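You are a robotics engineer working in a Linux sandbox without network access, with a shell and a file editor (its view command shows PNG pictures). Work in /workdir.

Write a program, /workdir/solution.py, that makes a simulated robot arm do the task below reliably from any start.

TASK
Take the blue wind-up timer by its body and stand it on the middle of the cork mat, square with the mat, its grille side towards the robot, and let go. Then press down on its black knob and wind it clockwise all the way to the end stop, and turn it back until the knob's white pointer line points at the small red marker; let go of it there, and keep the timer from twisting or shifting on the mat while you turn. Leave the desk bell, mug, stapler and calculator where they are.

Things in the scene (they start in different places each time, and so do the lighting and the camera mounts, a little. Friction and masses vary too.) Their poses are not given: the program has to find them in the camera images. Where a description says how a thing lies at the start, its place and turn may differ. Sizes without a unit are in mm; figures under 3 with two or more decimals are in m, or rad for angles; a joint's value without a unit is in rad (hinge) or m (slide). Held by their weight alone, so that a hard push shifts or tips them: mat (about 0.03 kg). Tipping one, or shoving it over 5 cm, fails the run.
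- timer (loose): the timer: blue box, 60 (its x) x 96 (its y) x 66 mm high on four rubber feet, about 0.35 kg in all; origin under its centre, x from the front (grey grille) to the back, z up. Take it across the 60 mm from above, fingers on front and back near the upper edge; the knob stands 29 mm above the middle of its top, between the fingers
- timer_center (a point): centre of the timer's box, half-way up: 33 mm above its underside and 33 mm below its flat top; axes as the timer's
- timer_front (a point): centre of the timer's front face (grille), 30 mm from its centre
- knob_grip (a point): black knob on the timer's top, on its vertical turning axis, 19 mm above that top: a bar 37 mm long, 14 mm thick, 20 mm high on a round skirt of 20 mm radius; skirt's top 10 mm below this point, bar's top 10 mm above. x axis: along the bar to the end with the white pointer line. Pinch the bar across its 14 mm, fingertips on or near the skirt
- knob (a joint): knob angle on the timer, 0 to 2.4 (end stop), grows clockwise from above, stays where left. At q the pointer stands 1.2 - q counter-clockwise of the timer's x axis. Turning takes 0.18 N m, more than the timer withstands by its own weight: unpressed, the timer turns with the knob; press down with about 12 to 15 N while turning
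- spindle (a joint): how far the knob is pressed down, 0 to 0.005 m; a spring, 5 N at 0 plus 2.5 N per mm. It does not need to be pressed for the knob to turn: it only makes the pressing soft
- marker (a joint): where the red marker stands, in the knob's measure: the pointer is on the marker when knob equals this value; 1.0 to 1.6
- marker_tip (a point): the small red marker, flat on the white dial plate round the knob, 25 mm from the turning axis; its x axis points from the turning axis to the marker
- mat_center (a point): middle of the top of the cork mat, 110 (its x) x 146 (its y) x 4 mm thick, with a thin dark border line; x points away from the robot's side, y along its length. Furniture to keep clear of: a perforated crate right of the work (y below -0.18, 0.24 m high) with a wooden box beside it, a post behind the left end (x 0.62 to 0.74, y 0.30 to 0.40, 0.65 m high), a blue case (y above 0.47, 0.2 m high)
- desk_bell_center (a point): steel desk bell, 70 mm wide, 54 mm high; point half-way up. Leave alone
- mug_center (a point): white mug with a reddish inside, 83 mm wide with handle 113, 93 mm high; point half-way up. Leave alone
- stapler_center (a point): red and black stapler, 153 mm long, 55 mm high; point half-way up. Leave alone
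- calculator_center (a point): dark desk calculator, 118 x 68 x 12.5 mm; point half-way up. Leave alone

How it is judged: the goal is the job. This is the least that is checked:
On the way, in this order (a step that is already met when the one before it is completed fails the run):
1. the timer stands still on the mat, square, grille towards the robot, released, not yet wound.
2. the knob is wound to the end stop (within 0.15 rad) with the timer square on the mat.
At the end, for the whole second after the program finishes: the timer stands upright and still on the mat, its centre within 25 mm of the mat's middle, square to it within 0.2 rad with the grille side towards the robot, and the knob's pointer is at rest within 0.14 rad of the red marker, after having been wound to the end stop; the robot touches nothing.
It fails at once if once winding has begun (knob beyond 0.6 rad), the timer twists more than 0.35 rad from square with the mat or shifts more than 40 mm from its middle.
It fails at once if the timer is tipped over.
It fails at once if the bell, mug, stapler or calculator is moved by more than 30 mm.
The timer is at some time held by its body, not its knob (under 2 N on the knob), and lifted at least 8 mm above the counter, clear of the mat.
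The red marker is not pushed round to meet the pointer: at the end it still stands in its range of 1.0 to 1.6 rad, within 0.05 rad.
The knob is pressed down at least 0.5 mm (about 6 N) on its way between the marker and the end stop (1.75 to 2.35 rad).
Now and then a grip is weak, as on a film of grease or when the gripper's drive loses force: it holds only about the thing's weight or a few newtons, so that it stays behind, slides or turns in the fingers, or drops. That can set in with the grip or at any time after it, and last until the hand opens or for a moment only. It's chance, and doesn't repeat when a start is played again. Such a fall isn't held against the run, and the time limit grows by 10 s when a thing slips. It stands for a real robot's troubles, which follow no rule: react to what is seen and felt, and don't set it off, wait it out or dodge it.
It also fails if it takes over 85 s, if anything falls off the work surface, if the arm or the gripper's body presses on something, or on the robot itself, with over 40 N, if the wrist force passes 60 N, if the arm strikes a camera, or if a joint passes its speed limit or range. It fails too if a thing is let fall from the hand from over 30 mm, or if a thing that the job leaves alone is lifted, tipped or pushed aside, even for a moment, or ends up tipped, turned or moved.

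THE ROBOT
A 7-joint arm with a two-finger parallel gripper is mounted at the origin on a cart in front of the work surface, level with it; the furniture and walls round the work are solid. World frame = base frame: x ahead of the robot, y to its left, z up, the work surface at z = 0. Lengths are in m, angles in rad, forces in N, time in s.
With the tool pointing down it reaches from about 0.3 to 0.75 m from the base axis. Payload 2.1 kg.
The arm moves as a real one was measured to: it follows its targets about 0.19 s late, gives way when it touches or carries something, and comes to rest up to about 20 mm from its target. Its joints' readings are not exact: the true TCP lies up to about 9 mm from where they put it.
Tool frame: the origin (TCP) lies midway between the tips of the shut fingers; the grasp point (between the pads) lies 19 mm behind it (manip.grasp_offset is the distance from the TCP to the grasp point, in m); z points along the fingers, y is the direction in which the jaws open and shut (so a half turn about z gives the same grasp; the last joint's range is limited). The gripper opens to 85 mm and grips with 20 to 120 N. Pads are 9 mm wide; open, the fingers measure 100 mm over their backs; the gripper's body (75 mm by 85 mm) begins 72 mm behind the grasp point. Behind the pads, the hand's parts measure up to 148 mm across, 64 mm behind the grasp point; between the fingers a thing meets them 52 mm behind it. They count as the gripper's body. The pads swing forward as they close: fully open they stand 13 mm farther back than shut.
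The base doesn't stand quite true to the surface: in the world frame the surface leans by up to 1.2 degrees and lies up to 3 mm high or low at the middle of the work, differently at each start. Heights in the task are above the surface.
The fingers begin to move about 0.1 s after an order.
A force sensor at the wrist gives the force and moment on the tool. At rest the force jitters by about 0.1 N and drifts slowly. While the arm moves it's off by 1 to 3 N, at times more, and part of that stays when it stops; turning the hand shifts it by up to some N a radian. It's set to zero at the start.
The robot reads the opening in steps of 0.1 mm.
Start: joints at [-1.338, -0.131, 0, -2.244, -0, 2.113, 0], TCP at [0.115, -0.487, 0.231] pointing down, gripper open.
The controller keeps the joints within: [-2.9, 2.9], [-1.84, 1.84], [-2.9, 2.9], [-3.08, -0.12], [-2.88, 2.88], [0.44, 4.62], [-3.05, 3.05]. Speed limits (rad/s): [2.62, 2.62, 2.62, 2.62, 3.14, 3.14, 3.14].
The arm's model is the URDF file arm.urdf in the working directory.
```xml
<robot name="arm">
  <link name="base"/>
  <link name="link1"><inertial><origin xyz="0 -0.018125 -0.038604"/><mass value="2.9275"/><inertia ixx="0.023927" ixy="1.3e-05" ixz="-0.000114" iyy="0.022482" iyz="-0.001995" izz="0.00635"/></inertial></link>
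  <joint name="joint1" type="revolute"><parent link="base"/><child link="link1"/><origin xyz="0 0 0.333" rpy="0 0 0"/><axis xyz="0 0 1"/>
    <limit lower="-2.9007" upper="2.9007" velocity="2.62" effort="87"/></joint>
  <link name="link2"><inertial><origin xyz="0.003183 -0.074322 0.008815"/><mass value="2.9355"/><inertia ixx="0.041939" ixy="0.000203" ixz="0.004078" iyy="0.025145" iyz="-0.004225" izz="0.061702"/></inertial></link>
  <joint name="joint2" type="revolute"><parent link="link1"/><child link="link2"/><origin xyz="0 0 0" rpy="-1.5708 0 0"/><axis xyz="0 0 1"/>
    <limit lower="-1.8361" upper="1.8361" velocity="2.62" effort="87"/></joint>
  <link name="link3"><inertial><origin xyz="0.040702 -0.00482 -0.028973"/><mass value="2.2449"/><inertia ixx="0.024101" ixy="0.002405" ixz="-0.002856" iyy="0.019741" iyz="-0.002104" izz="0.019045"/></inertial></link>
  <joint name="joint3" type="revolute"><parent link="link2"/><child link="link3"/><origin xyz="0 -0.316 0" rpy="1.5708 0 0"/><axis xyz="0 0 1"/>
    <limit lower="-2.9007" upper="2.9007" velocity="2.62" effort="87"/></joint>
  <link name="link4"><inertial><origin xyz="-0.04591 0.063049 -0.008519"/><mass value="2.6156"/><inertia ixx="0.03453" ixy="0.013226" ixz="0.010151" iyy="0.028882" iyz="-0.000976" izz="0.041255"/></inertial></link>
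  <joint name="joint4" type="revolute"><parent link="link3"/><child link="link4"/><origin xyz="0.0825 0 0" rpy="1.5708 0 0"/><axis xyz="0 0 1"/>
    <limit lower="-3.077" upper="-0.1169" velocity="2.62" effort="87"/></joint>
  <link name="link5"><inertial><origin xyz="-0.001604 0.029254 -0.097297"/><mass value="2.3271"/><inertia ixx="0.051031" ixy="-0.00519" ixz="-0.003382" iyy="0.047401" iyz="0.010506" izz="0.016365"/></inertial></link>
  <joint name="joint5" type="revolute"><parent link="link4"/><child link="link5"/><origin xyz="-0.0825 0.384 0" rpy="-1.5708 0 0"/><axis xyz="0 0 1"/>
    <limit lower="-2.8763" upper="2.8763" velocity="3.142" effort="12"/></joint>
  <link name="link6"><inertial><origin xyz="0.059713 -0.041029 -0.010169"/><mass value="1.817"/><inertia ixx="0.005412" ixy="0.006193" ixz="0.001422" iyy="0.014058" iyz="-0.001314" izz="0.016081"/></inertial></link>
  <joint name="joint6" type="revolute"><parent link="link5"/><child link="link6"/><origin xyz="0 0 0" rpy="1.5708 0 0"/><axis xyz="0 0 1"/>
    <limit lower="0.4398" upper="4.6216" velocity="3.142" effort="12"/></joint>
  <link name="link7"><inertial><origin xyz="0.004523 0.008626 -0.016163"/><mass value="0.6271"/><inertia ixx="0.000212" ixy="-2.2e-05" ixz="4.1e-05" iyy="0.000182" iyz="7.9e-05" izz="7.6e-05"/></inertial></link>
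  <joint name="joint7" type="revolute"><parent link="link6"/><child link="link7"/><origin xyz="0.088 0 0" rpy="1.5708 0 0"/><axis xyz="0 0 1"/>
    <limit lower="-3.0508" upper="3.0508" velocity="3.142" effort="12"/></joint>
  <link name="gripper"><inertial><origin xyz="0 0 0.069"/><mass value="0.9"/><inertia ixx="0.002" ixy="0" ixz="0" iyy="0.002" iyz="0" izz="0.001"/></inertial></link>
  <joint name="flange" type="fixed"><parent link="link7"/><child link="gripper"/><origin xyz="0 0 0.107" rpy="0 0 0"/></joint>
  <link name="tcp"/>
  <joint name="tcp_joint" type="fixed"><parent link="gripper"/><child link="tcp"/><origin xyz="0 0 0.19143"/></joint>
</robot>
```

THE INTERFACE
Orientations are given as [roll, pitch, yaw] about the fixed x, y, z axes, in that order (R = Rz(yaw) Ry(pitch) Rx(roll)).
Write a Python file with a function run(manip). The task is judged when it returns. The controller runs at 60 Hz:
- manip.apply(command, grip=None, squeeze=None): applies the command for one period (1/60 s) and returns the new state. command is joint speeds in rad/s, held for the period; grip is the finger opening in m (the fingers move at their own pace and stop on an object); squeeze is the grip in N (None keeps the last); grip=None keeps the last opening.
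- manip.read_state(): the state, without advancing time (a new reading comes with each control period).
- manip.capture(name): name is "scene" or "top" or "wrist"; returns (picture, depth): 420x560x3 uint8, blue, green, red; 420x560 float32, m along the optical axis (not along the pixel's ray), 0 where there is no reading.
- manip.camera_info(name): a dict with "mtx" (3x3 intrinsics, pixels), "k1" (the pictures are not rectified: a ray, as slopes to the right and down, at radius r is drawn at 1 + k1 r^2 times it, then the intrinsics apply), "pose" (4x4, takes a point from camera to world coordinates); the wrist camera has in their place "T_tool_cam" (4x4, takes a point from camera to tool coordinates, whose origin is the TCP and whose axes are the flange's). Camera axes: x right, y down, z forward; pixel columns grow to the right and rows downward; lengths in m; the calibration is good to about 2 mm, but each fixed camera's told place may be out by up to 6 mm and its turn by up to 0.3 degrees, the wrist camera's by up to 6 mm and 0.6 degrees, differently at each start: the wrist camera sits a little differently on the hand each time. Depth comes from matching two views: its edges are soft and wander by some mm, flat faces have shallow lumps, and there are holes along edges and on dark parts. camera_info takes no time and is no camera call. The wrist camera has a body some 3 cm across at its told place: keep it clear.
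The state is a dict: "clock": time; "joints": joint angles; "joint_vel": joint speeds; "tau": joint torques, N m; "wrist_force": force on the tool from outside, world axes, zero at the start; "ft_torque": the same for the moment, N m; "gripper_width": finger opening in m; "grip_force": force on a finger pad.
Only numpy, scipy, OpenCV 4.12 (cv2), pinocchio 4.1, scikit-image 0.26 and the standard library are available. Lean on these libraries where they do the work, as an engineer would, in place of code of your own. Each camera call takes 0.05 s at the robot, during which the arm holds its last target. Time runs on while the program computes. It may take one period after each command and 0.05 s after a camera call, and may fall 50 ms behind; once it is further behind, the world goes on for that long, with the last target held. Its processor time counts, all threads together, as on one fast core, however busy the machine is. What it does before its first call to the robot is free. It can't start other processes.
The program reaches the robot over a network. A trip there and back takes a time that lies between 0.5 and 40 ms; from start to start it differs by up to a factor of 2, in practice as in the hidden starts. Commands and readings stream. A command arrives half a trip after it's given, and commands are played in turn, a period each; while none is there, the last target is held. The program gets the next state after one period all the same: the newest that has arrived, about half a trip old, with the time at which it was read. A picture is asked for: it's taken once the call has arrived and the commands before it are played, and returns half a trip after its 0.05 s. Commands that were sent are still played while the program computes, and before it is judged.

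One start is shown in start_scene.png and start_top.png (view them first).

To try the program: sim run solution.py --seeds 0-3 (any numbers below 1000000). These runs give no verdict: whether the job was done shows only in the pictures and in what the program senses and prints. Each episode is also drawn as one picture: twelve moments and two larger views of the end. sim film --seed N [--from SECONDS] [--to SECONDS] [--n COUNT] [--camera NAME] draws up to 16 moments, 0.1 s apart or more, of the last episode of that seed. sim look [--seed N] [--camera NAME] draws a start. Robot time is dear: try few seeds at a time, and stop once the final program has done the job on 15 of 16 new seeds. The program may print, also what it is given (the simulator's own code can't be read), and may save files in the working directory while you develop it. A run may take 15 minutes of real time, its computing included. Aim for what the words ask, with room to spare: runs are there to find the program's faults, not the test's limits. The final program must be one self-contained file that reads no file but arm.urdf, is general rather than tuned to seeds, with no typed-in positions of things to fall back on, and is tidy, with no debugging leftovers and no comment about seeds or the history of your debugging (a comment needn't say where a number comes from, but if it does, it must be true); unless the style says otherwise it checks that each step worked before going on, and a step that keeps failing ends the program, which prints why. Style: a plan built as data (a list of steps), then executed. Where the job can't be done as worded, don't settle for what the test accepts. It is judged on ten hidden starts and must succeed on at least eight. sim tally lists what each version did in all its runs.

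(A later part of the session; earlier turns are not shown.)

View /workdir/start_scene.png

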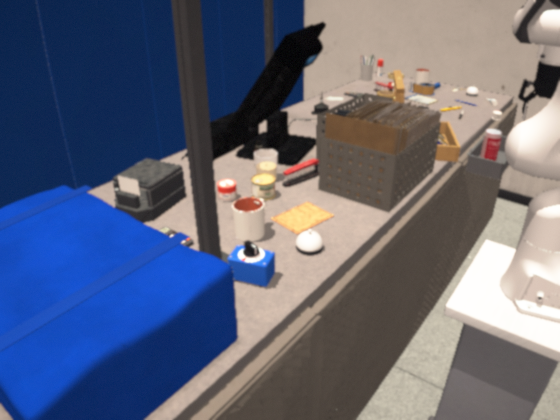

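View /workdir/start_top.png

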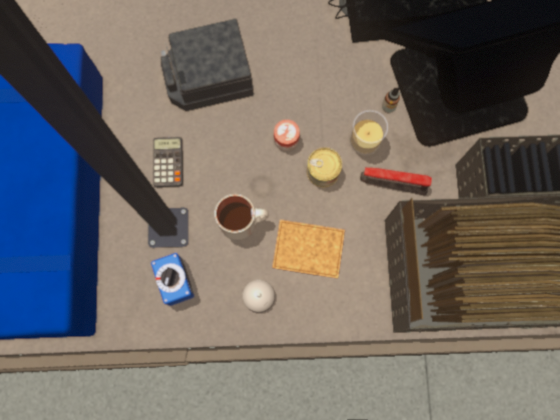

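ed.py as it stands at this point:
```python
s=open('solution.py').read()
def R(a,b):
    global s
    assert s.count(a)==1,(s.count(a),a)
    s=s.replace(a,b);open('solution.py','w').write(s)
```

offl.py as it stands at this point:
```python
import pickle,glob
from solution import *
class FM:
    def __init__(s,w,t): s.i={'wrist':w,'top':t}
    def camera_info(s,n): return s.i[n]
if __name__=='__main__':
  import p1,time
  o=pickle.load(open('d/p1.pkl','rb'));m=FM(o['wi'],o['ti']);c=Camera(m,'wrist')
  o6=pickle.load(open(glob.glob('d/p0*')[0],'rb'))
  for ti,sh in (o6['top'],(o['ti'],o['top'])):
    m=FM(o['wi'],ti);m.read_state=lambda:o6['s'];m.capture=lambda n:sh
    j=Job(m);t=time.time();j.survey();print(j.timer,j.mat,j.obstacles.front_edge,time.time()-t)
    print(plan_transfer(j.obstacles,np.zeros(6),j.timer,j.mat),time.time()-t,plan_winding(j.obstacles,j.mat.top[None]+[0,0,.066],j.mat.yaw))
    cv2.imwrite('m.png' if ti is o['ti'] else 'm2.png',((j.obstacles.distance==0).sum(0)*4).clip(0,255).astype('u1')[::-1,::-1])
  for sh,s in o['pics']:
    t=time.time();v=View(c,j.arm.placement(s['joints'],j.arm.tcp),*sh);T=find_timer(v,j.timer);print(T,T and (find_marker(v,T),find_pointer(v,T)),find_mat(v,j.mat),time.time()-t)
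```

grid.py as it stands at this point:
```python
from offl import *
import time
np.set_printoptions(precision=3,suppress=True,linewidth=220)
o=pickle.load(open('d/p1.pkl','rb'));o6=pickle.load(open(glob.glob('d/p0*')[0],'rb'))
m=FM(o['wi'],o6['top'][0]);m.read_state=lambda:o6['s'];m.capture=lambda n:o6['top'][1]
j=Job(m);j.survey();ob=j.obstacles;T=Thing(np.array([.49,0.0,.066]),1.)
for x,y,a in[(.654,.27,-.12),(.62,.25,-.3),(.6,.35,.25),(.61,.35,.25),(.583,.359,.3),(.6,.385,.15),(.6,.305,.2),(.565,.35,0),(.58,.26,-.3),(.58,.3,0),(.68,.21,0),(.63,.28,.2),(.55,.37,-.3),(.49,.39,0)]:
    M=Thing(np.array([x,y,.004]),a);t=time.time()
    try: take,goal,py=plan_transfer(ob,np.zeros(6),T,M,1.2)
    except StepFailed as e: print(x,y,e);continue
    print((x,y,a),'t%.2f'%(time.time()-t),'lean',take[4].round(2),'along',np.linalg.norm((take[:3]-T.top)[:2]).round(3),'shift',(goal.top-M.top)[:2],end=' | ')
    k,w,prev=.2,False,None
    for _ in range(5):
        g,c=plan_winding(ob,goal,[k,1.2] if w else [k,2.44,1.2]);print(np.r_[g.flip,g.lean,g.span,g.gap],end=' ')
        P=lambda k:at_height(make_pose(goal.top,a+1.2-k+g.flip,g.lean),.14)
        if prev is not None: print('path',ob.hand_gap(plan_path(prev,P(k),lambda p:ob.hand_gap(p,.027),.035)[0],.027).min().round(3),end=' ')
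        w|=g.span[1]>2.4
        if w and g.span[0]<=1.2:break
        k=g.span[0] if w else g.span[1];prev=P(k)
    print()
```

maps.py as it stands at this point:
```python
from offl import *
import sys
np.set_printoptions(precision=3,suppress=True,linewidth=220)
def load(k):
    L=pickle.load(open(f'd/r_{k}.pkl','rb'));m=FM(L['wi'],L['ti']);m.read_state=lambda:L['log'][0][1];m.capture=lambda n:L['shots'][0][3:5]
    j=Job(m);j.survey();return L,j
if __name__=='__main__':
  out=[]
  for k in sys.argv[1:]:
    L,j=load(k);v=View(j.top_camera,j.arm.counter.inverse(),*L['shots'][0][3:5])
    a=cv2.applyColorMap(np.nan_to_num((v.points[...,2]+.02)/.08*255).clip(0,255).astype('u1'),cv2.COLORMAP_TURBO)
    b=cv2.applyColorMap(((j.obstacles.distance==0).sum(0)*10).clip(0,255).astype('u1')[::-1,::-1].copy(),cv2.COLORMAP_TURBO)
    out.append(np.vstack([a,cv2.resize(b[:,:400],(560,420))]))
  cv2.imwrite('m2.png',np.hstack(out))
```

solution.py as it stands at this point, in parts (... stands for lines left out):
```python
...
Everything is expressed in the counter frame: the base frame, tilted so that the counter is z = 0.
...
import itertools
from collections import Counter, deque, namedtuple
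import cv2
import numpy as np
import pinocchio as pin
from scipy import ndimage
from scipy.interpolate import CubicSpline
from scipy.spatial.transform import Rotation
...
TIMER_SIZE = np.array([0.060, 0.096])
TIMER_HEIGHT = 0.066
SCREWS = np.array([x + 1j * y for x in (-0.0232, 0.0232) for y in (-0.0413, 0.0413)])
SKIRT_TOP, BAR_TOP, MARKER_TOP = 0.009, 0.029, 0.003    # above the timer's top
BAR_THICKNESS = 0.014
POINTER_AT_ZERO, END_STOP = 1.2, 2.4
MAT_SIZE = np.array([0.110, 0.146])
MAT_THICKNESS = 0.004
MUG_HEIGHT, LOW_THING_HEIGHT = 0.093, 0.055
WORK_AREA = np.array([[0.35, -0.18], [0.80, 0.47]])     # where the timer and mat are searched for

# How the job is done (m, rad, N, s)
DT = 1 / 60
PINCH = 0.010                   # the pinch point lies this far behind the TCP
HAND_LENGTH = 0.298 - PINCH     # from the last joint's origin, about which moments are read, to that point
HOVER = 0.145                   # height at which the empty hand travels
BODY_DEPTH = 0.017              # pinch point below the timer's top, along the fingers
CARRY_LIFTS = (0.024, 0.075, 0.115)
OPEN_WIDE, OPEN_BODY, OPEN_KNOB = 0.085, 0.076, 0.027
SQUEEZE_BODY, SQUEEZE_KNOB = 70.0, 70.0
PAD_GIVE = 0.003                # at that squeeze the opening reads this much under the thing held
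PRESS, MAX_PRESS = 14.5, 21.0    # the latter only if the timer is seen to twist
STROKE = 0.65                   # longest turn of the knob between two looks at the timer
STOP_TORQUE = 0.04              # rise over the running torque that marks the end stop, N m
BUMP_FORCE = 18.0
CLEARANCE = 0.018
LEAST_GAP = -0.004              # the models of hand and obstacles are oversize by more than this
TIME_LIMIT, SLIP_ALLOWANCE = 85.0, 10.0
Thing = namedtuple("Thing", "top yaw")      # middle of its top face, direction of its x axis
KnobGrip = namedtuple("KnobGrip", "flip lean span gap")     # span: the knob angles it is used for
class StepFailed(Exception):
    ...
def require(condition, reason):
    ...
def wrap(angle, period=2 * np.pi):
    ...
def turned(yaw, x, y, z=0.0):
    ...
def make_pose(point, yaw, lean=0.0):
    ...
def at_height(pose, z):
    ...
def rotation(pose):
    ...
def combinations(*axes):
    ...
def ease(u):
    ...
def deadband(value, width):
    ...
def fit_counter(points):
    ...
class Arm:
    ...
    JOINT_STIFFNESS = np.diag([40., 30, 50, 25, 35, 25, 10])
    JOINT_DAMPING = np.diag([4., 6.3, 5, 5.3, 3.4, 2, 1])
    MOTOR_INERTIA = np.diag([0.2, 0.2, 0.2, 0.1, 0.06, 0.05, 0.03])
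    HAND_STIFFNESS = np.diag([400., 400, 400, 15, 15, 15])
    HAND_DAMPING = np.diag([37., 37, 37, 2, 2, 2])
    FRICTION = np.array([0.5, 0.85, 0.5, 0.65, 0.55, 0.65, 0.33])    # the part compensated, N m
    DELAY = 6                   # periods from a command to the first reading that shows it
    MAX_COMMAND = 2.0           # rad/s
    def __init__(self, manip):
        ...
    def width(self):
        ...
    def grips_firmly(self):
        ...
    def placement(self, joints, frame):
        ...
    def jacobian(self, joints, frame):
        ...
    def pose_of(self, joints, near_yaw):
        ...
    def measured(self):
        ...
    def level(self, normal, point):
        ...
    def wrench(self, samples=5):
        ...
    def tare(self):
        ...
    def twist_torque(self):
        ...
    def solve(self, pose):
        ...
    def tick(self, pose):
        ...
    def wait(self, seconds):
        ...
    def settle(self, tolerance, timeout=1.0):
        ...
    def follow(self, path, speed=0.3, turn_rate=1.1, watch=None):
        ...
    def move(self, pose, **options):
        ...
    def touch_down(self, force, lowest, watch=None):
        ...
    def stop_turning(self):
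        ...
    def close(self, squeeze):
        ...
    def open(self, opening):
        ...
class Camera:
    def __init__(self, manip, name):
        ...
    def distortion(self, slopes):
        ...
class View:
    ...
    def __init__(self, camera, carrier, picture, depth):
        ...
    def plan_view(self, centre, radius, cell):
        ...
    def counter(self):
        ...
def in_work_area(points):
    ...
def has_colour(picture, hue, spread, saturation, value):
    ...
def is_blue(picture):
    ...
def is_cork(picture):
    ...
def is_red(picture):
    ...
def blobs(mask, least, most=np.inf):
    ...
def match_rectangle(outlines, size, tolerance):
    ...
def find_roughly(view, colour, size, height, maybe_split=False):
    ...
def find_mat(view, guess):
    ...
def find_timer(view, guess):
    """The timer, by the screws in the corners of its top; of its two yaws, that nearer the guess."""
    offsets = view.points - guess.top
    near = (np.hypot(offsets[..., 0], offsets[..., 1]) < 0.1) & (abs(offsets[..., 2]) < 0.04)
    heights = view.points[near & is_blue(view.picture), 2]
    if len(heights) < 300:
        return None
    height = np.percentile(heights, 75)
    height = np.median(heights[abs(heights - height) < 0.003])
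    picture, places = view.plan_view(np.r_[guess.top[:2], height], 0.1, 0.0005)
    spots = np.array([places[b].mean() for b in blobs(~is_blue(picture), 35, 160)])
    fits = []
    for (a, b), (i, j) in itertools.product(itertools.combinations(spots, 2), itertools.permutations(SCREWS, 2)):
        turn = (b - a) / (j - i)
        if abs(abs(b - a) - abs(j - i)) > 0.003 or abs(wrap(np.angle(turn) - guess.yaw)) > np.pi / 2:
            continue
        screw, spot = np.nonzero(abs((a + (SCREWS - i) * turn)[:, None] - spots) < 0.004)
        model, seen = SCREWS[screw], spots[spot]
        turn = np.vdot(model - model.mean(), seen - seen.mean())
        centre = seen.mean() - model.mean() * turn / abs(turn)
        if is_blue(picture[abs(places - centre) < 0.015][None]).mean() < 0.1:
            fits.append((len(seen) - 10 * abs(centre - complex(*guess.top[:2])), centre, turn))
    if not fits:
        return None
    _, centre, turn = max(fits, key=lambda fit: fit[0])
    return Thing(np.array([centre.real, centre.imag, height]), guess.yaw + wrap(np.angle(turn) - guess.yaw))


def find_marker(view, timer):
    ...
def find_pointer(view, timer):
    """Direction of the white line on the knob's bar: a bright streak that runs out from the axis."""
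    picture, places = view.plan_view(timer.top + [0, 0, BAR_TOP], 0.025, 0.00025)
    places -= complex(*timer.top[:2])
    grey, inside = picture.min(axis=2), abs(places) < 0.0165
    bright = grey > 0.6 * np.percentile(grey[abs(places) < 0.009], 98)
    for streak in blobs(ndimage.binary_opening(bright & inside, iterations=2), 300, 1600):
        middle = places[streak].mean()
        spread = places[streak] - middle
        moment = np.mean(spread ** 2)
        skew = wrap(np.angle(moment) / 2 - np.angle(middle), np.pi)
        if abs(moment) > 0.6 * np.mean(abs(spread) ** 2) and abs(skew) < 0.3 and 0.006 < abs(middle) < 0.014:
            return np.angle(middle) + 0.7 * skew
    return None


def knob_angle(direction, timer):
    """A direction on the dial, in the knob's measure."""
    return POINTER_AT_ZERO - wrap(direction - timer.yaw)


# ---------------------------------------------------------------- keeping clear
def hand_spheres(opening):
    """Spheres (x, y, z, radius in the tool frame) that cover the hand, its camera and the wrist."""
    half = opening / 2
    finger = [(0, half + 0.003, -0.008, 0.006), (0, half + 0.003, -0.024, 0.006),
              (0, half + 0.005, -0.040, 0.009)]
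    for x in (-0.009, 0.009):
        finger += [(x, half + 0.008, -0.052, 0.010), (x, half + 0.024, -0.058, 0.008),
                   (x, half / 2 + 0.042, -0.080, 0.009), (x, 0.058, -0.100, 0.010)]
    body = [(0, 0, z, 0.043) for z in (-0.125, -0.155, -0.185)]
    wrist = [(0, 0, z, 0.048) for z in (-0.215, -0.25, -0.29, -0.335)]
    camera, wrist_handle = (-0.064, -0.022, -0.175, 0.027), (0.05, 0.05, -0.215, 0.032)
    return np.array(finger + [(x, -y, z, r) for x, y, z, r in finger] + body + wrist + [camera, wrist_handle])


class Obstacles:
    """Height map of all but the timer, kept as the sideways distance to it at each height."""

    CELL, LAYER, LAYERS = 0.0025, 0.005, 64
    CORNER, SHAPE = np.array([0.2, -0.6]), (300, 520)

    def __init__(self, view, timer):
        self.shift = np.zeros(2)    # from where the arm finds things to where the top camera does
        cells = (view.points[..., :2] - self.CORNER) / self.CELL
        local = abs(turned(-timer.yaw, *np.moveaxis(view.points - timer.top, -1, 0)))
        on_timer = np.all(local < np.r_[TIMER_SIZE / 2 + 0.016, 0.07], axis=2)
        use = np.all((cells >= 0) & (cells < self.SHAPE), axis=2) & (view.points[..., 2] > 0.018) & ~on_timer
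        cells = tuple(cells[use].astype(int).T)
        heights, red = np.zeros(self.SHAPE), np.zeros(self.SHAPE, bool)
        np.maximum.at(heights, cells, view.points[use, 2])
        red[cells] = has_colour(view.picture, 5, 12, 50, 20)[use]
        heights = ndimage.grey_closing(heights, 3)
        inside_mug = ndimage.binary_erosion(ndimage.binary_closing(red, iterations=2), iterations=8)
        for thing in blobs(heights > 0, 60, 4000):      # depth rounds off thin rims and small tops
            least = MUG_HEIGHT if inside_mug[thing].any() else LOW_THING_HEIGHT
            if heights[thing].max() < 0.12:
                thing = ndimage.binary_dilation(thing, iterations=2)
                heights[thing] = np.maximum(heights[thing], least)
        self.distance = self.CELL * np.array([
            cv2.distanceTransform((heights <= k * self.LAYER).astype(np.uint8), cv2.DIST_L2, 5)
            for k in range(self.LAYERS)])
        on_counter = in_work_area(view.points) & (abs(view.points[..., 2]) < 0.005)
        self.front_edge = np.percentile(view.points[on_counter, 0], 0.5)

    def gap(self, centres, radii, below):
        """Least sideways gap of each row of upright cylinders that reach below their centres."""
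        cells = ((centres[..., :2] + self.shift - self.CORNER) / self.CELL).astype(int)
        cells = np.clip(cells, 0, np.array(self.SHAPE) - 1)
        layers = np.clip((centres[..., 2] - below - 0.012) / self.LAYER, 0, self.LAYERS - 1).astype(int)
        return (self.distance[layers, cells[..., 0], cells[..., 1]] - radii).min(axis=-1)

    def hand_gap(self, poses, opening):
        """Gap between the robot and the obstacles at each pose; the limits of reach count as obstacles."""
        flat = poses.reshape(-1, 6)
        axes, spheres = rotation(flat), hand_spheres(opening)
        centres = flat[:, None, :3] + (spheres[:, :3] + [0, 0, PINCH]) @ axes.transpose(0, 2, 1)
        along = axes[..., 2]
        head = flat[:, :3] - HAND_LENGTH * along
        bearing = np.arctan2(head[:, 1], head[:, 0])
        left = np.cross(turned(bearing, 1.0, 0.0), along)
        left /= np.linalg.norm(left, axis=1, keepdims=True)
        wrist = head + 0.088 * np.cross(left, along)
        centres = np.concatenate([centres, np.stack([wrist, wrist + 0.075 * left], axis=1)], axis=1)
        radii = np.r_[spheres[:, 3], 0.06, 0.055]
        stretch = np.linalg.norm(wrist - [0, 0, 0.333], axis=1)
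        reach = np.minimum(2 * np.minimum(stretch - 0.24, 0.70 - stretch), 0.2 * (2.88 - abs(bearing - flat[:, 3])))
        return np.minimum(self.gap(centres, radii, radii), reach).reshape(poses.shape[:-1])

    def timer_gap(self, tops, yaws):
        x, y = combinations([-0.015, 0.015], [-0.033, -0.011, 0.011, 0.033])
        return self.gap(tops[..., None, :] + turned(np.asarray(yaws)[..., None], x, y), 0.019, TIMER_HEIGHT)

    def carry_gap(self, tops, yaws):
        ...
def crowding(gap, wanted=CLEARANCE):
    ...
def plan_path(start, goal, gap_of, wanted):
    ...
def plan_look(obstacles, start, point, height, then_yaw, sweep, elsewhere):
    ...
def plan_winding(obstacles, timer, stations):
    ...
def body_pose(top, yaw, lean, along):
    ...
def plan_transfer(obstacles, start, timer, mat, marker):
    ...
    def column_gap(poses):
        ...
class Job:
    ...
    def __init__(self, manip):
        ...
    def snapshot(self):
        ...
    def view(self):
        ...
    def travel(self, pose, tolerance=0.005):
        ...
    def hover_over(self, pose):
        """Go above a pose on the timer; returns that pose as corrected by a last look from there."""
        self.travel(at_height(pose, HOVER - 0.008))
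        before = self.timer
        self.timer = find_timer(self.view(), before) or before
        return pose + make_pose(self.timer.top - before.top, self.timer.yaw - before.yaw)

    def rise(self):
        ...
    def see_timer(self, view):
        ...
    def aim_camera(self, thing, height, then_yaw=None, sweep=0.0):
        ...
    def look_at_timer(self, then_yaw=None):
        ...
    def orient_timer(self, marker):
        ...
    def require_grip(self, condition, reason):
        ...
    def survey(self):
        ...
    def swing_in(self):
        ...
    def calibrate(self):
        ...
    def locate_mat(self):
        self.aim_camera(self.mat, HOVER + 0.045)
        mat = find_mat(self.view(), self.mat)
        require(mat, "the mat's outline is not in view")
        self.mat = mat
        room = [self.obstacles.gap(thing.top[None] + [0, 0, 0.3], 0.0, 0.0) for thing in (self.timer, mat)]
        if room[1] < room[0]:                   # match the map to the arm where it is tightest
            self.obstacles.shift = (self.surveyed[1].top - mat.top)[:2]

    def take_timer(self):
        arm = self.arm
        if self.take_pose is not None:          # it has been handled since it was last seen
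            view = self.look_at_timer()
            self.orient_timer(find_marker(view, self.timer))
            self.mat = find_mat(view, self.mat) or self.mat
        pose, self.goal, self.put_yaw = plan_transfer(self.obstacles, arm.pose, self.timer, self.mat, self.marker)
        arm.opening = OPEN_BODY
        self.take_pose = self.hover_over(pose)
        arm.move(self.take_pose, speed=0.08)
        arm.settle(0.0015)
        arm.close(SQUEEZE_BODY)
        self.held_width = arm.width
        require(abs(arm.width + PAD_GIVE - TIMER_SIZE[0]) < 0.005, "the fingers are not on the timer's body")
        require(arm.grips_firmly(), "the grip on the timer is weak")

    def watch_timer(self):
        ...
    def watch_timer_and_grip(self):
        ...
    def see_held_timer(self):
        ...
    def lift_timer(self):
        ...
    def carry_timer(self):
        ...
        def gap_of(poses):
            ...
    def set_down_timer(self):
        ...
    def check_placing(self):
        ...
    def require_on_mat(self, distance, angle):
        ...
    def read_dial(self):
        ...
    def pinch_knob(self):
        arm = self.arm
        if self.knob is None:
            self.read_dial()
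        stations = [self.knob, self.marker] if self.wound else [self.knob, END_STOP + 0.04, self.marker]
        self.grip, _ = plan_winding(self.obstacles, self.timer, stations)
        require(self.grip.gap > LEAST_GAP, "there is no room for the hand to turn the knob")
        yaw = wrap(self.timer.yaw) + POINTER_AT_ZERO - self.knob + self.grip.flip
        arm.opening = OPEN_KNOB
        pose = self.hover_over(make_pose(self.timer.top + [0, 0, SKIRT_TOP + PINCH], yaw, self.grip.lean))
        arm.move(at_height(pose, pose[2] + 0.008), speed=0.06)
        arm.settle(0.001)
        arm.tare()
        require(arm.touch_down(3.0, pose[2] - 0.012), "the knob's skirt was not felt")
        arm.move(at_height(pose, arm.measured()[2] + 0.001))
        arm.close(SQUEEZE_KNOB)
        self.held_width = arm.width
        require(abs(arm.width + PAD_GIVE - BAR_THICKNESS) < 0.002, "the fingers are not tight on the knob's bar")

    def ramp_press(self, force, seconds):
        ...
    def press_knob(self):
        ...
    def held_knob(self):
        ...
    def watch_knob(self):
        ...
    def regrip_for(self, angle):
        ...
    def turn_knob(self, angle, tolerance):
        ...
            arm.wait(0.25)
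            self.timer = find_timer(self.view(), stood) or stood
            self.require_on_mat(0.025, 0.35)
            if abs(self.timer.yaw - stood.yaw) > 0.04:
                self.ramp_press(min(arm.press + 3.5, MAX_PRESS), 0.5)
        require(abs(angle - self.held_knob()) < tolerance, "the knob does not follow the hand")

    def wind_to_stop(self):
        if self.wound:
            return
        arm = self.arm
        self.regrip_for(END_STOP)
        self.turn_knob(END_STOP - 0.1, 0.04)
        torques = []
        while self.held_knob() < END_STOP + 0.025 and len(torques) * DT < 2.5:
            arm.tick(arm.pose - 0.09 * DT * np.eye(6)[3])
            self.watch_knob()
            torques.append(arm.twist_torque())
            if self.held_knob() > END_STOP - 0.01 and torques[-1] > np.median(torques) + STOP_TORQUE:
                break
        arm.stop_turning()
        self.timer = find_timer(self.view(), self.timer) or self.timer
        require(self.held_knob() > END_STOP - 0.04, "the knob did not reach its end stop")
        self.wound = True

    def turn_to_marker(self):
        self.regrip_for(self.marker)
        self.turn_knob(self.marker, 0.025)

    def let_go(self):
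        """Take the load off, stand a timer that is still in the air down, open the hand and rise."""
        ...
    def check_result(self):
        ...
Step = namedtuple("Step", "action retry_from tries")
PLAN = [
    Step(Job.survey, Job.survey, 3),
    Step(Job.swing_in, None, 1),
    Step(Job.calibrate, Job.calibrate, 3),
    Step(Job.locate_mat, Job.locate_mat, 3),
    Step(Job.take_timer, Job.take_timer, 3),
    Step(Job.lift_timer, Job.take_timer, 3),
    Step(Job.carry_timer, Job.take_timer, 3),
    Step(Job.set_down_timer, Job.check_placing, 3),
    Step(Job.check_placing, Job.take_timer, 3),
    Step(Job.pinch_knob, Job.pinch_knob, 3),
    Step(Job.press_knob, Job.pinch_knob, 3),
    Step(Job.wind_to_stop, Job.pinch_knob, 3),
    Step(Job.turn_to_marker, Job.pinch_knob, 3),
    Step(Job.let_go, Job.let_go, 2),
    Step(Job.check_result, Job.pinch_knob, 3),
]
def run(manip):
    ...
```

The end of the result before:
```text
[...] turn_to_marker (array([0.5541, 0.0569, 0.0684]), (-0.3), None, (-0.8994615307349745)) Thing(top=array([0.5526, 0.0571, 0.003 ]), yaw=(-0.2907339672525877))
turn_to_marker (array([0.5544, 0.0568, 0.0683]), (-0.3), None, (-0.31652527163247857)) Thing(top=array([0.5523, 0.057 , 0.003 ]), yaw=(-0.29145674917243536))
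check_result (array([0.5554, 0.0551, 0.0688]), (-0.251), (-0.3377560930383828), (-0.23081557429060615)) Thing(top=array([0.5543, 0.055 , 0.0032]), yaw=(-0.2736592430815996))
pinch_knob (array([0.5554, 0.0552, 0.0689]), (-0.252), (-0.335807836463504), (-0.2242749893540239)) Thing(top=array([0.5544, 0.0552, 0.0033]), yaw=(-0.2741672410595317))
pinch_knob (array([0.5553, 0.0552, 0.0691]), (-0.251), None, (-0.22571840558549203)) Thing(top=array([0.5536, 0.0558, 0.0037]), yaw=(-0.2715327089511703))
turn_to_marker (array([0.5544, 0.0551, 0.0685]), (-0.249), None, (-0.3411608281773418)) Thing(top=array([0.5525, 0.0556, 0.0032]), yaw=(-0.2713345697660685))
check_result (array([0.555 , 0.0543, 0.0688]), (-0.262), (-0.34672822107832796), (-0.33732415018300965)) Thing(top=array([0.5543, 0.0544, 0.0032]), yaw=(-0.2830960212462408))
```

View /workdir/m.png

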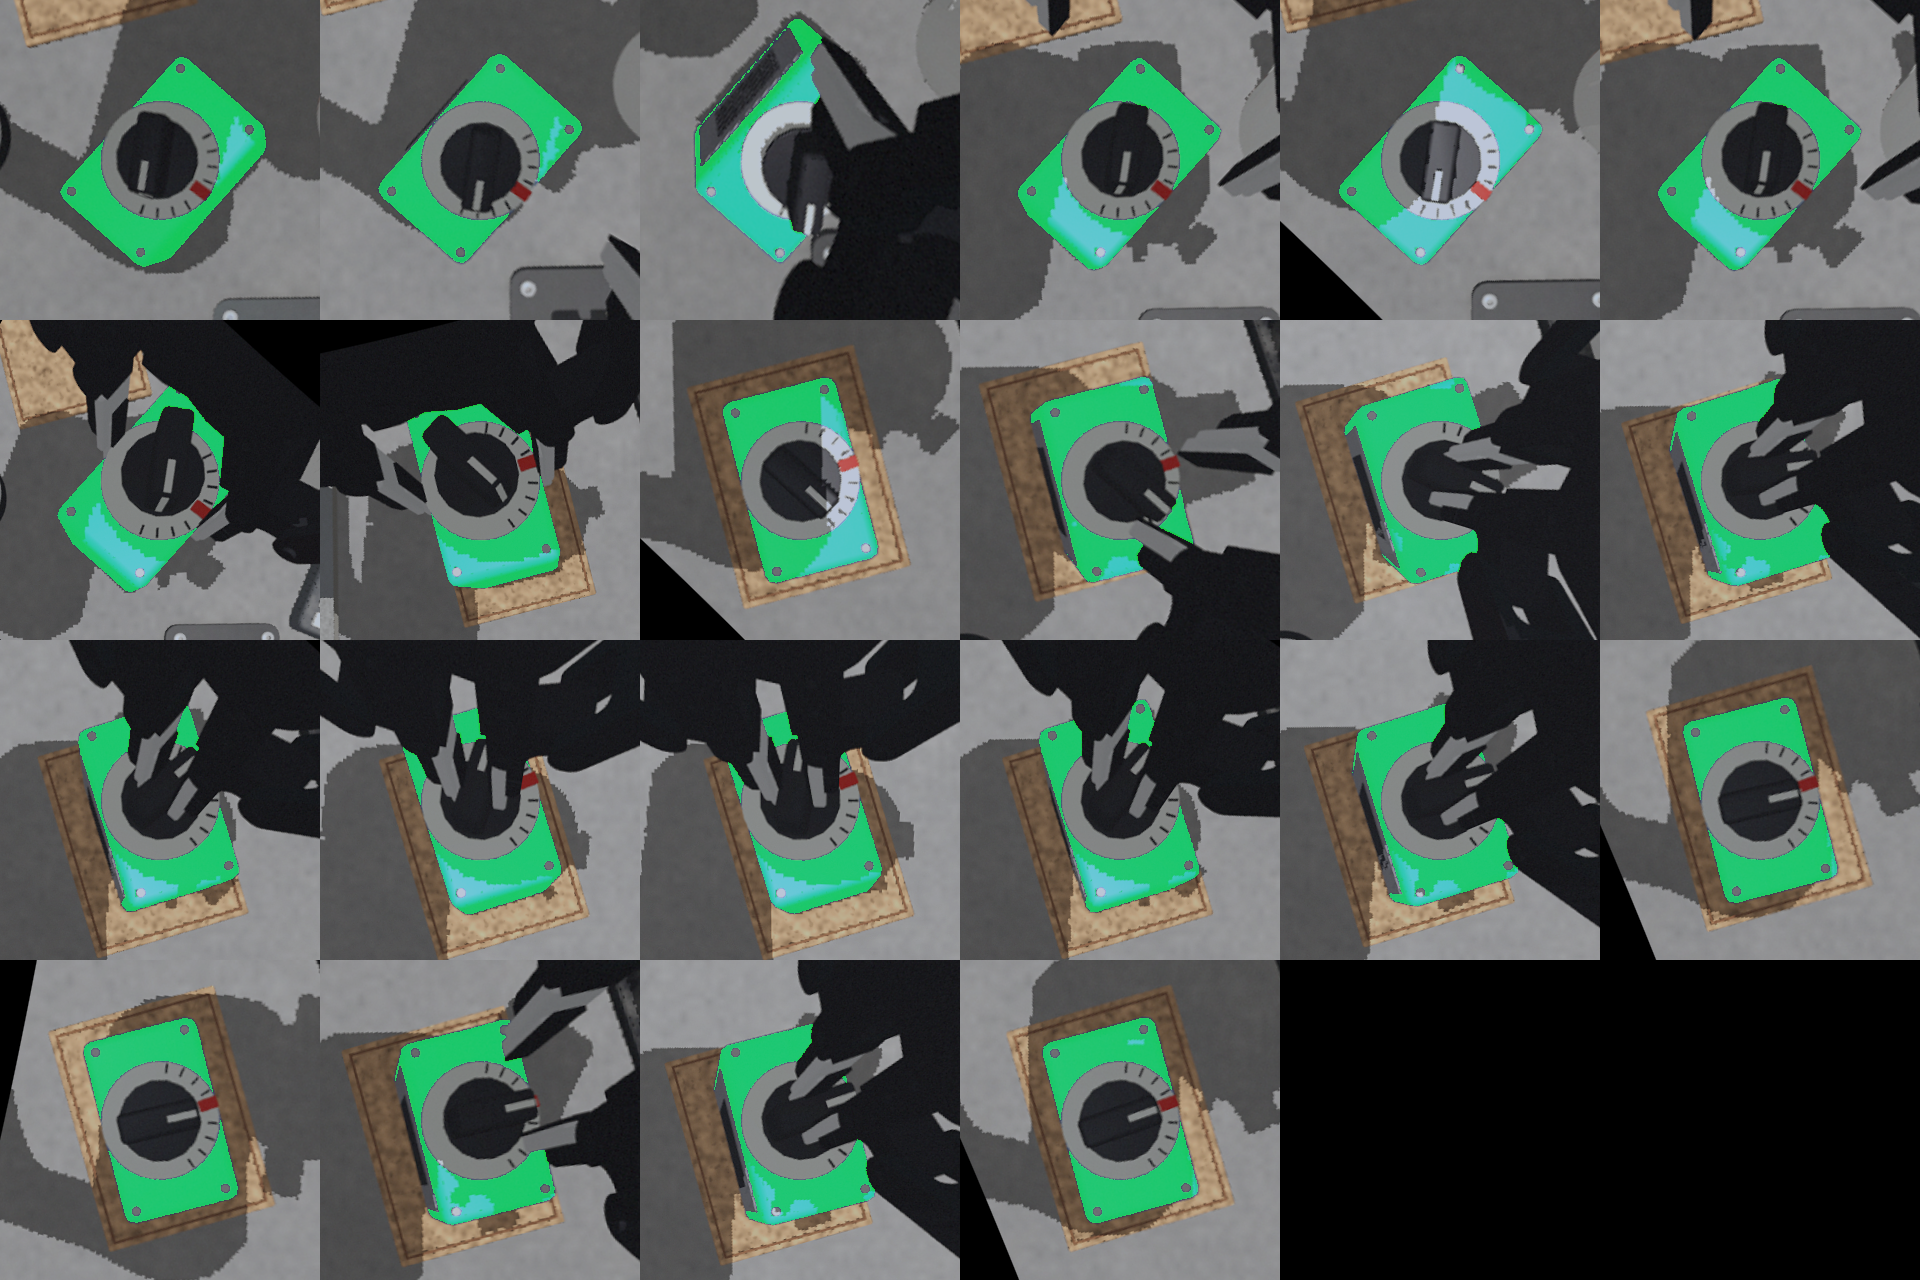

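```bash
cd /workdir; python3 - <<'E'
from ed import R
import ed
def between(a,b): return ed.s[ed.s.index(a):ed.s.index(b)]
R(between('    bright = grey >','def knob_angle'),'''    white = np.percentile(grey[abs(places) < 0.009], 98)
    for share in (0.6, 0.8, 0.42):              # glints call for a higher threshold, shadows for a lower
        for streak in blobs(ndimage.binary_opening((grey > share * white) & inside, iterations=2), 400, 1300):
            middle = places[streak].mean()
            axis = np.angle(np.mean((places[streak] - middle) ** 2)) / 2
            extent = (places[streak] - middle) * np.exp(-1j * axis)
            skew = wrap(axis - np.angle(middle), np.pi)
            slim = extent.real.std() > 0.0028 and abs(extent.imag).max() < 0.0027
            if slim and abs(skew) < 0.2 and 0.006 < abs(middle) < 0.014:
                return np.angle(middle) + 0.7 * skew
    return None


''')
R('''    height = np.percentile(heights, 75)
''','''    counts, levels = np.histogram(heights, np.arange(heights.min(), heights.max() + 0.004, 0.002))
    height = levels[counts.argmax()] + 0.001
''')
R('''kept as the sideways distance to it at each height."""''','''kept as the distance to it from each cell of a grid."""''')
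R('0.0025, 0.005, 64','0.0025, 0.005, 76')
R(between('        for thing in blobs(heights > 0','        on_counter ='),'''        heights *= ndimage.binary_opening(heights > 0, iterations=3) | (heights > 0.1)      # specks of noise
        for thing in blobs(heights > 0, 1, 4000):
            if heights[thing].max() < 0.032:
                heights[thing] = 0
            elif heights[thing].max() < 0.1:    # depth rounds off thin rims and small tops
                least = MUG_HEIGHT if inside_mug[thing].any() else LOW_THING_HEIGHT
                thing = ndimage.binary_dilation(thing, iterations=2)
                heights[thing] = np.maximum(heights[thing], least)
        sideways = np.array([cv2.distanceTransform((heights <= k * self.LAYER).astype(np.uint8), cv2.DIST_L2, 5)
                             for k in range(self.LAYERS)]) ** 2 * self.CELL ** 2
        squared = sideways.copy()
        for k in range(1, 22):
            np.minimum(squared[k:], sideways[:-k] + (k * self.LAYER) ** 2, out=squared[k:])
        self.distance = np.sqrt(squared)
''')
R(between('    def gap(self','    def hand_gap'),'''    def gap(self, centres, radii):
        """Least gap between the obstacles and each row of spheres."""
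        cells = ((centres[..., :2] + self.shift - self.CORNER) / self.CELL).astype(int)
        cells = np.clip(cells, 0, np.array(self.SHAPE) - 1)
        layers = np.clip(centres[..., 2] / self.LAYER, 0, self.LAYERS - 1).astype(int)
        return (self.distance[layers, cells[..., 0], cells[..., 1]] - radii).min(axis=-1)

''')
R('self.gap(centres, radii, radii)','self.gap(centres, radii)')
R('''x, y), 0.019, TIMER_HEIGHT)''','''x, y, 0.01 - TIMER_HEIGHT), 0.019)''')
R('CARRY_LIFTS = (0.024, 0.075, 0.115)','CARRY_LIFTS = (0.024, 0.09, 0.13)')
R('[0, 0, 0.3], 0.0, 0.0)','[0, 0, 0.3], 0.0)')
R('''returns that pose as corrected by a last look from there."""''','''returns it as corrected by a last look, and that look."""''')
R('''        before = self.timer
        self.timer = find_timer(self.view(), before) or before
        return pose + make_pose(self.timer.top - before.top, self.timer.yaw - before.yaw)''','''        view, before = self.view(), self.timer
        self.timer = find_timer(view, before) or before
        return pose + make_pose(self.timer.top - before.top, self.timer.yaw - before.yaw), view''')
R('self.take_pose = self.hover_over','self.take_pose, _ = self.hover_over')
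R('''pose = self.hover_over(make_pose(self.timer.top + [0, 0, SKIRT_TOP + PINCH], yaw, self.grip.lean))
''','''pose, view = self.hover_over(make_pose(self.timer.top + [0, 0, SKIRT_TOP + PINCH], yaw, self.grip.lean))
        pointer = find_pointer(view, self.timer)
        require(pointer is None or abs(knob_angle(pointer, self.timer) - self.knob) < 0.08,
                "two looks disagree about the pointer")
''')
R(between('    def wind_to_stop','    def turn_to_marker'),'''    def feel_for_stop(self, angle, torques):
        """Creep on to a knob angle; True if the torque rises or the timer begins to turn along."""
        arm, stood, felt = self.arm, self.timer, False
        rise = STOP_TORQUE + 0.25 * abs(arm.pose[4])            # a leaning hand reads it less well
        while not felt and knob_angle(arm.pose[3] - self.grip.flip, stood) < angle:
            arm.tick(arm.pose - 0.09 * DT * np.eye(6)[3])
            self.watch_knob()
            torques.append(arm.twist_torque())
            felt = self.held_knob() > END_STOP - 0.01 and torques[-1] > np.median(torques) + rise
        arm.stop_turning()
        self.timer = find_timer(self.view(), stood) or stood
        return felt or self.timer.yaw < stood.yaw - 0.008

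    def wind_to_stop(self):
        if self.wound:
            return
        self.regrip_for(END_STOP)
        self.turn_knob(END_STOP - 0.1, 0.04)
        torques = []
        met = any(self.feel_for_stop(END_STOP + beyond, torques) for beyond in (0.045, 0.09, 0.135))
        require(met and self.held_knob() > END_STOP - 0.04, "the knob did not reach its end stop")
        self.wound = True

''')
R('self.turn_knob(self.marker, 0.025)','self.turn_knob(self.marker + PAD_TWIST * np.sign(self.marker - self.held_knob()), 0.025)')
R('PRESS, MAX_PRESS = 14.5, 21.0    #','PAD_TWIST = 0.012               # the knob trails the turning hand by this much\nPRESS, MAX_PRESS = 14.5, 21.0   #')
E
cat > allp.py <<'E'
from offl import *
for f in glob.glob('d/r_*.pkl'):
  L=pickle.load(open(f,'rb'));c=Camera(FM(L['wi'],L['ti']),'wrist');o=[]
  for n,mt,car,pic,dep,T,Mt in L['shots'][1:]:
    c.mount=pin.SE3(mt);v=View(c,pin.SE3(car),pic,dep)
    if n[:4] not in('cali','take','chec','pinc'):continue
    t=find_timer(v,Thing(*T));p=t and find_pointer(v,t)
    o.append(n[:2]+(' noT' if not t else ' --' if p is None else ' %.2f'%(1.2-wrap(p-t.yaw,np.pi))))
  print(f,*o)
E
python3 allp.py; python3 grid.py; python3 maps.py 912936 096314 052386
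```

View /workdir/m2.png

```text
d/r_952398.pkl ca 0.11 ca 0.12 ta 0.12 ch 0.10 pi 0.12 ch 1.17
d/r_902413.pkl ca 0.21 ca 0.22 ch 0.22 ch 1.37
d/r_684807.pkl ca 0.35 ca 0.33 ta 0.33 ch 0.32 pi 0.33 ch 1.31
d/r_612348.pkl ca 0.20 ca 0.20 ta 0.21 ta 0.19 ta 0.20 ch 0.22 pi 0.21 ch 1.18 pi 1.17 pi 1.17 ch 1.28
d/r_438173.pkl ca 0.25 ca 0.25 ta 0.26 ch 0.26 ch 1.28
d/r_052386.pkl ca 0.17 ca 0.18 ta 0.17 ch 0.17 pi 0.16 ch 1.32
d/r_096314.pkl ca 0.26 ca 0.24 ta 0.25 ch 0.26 pi 0.26 ch 1.33
d/r_500616.pkl ca 0.34 ca 0.33 ch 0.32 ch 1.41
d/r_877870.pkl ca 0.14 ca 0.14 ta 0.13 ch 0.13 pi 0.13 ch 1.62
d/r_912936.pkl ca 0.19 ca 0.19 ta 0.18 ch 0.19 pi 0.19 pi 1.16 pi 1.17 pi 1.17
d/r_778719.pkl ca 0.33 ca 0.33 ta 0.33 ch 0.33 pi 0.33 pi 0.33 ch 1.59
(0.654, 0.27, -0.12) t0.12 lean -0.14 along 0.0 shift [ 0.    -0.017] | [ 0.    -0.6    0.2    1.245  0.017] [0.    0.2   1.2   2.44  0.005] path 0.006 
(0.62, 0.25, -0.3) t0.12 lean 0.0 along 0.0 shift [ 0.    -0.006] | [0.    0.1   0.2   2.44  0.007] 
(0.6, 0.35, 0.25) t0.11 lean 0.28 along 0.024 shift [-0.006  0.   ] | [ 0.    -0.5    0.2    2.44   0.009] 
(0.61, 0.35, 0.25) t0.11 lean 0.28 along 0.024 shift [-0.012  0.   ] | [ 0.    -0.5    0.2    2.44   0.008] 
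(0.583, 0.359, 0.3) t0.11 lean -0.14 along 0.012 shift [-0.004 -0.004] | [ 0.    -0.5    0.2    2.44   0.007] 
(0.6, 0.385, 0.15) t0.11 lean 0.0 along 0.012 shift [-0.012  0.   ] | [ 0.    -0.6    0.2    1.096  0.016] [3.142 0.3   1.096 2.44  0.019] path 0.019 
(0.6, 0.305, 0.2) t0.11 lean 0.0 along 0.024 shift [0. 0.] | [ 0.    -0.6    0.2    2.44   0.015] 
(0.565, 0.35, 0) t0.11 lean 0.0 along 0.0 shift [0. 0.] | [ 0.    -0.3    0.2    2.44   0.019] 
(0.58, 0.26, -0.3) t0.11 lean 0.14 along 0.0 shift [0. 0.] | [0.    0.    0.2   2.44  0.021] 
(0.58, 0.3, 0) t0.12 lean 0.14 along 0.0 shift [0. 0.] | [ 0.    -0.6    0.2    2.44   0.019] 
(0.68, 0.21, 0) t0.11 lean 0.0 along 0.0 shift [0. 0.] | [0.    0.    0.2   2.44  0.021] 
(0.63, 0.28, 0.2) t0.11 lean -0.28 along 0.0 shift [-0.008 -0.008] | [ 0.    -0.6    0.2    1.992  0.018] [0.    0.5   1.992 2.44  0.017] path 0.017 [ 0.    -0.6    1.2    1.992  0.018] path 0.017 
(0.55, 0.37, -0.3) t0.11 lean 0.0 along 0.0 shift [0. 0.] | [ 0.    -0.2    0.2    2.44   0.024] 
(0.49, 0.39, 0) t0.11 lean 0.0 along 0.0 shift [0. 0.] | [0.    0.    0.2   2.44  0.033]
```

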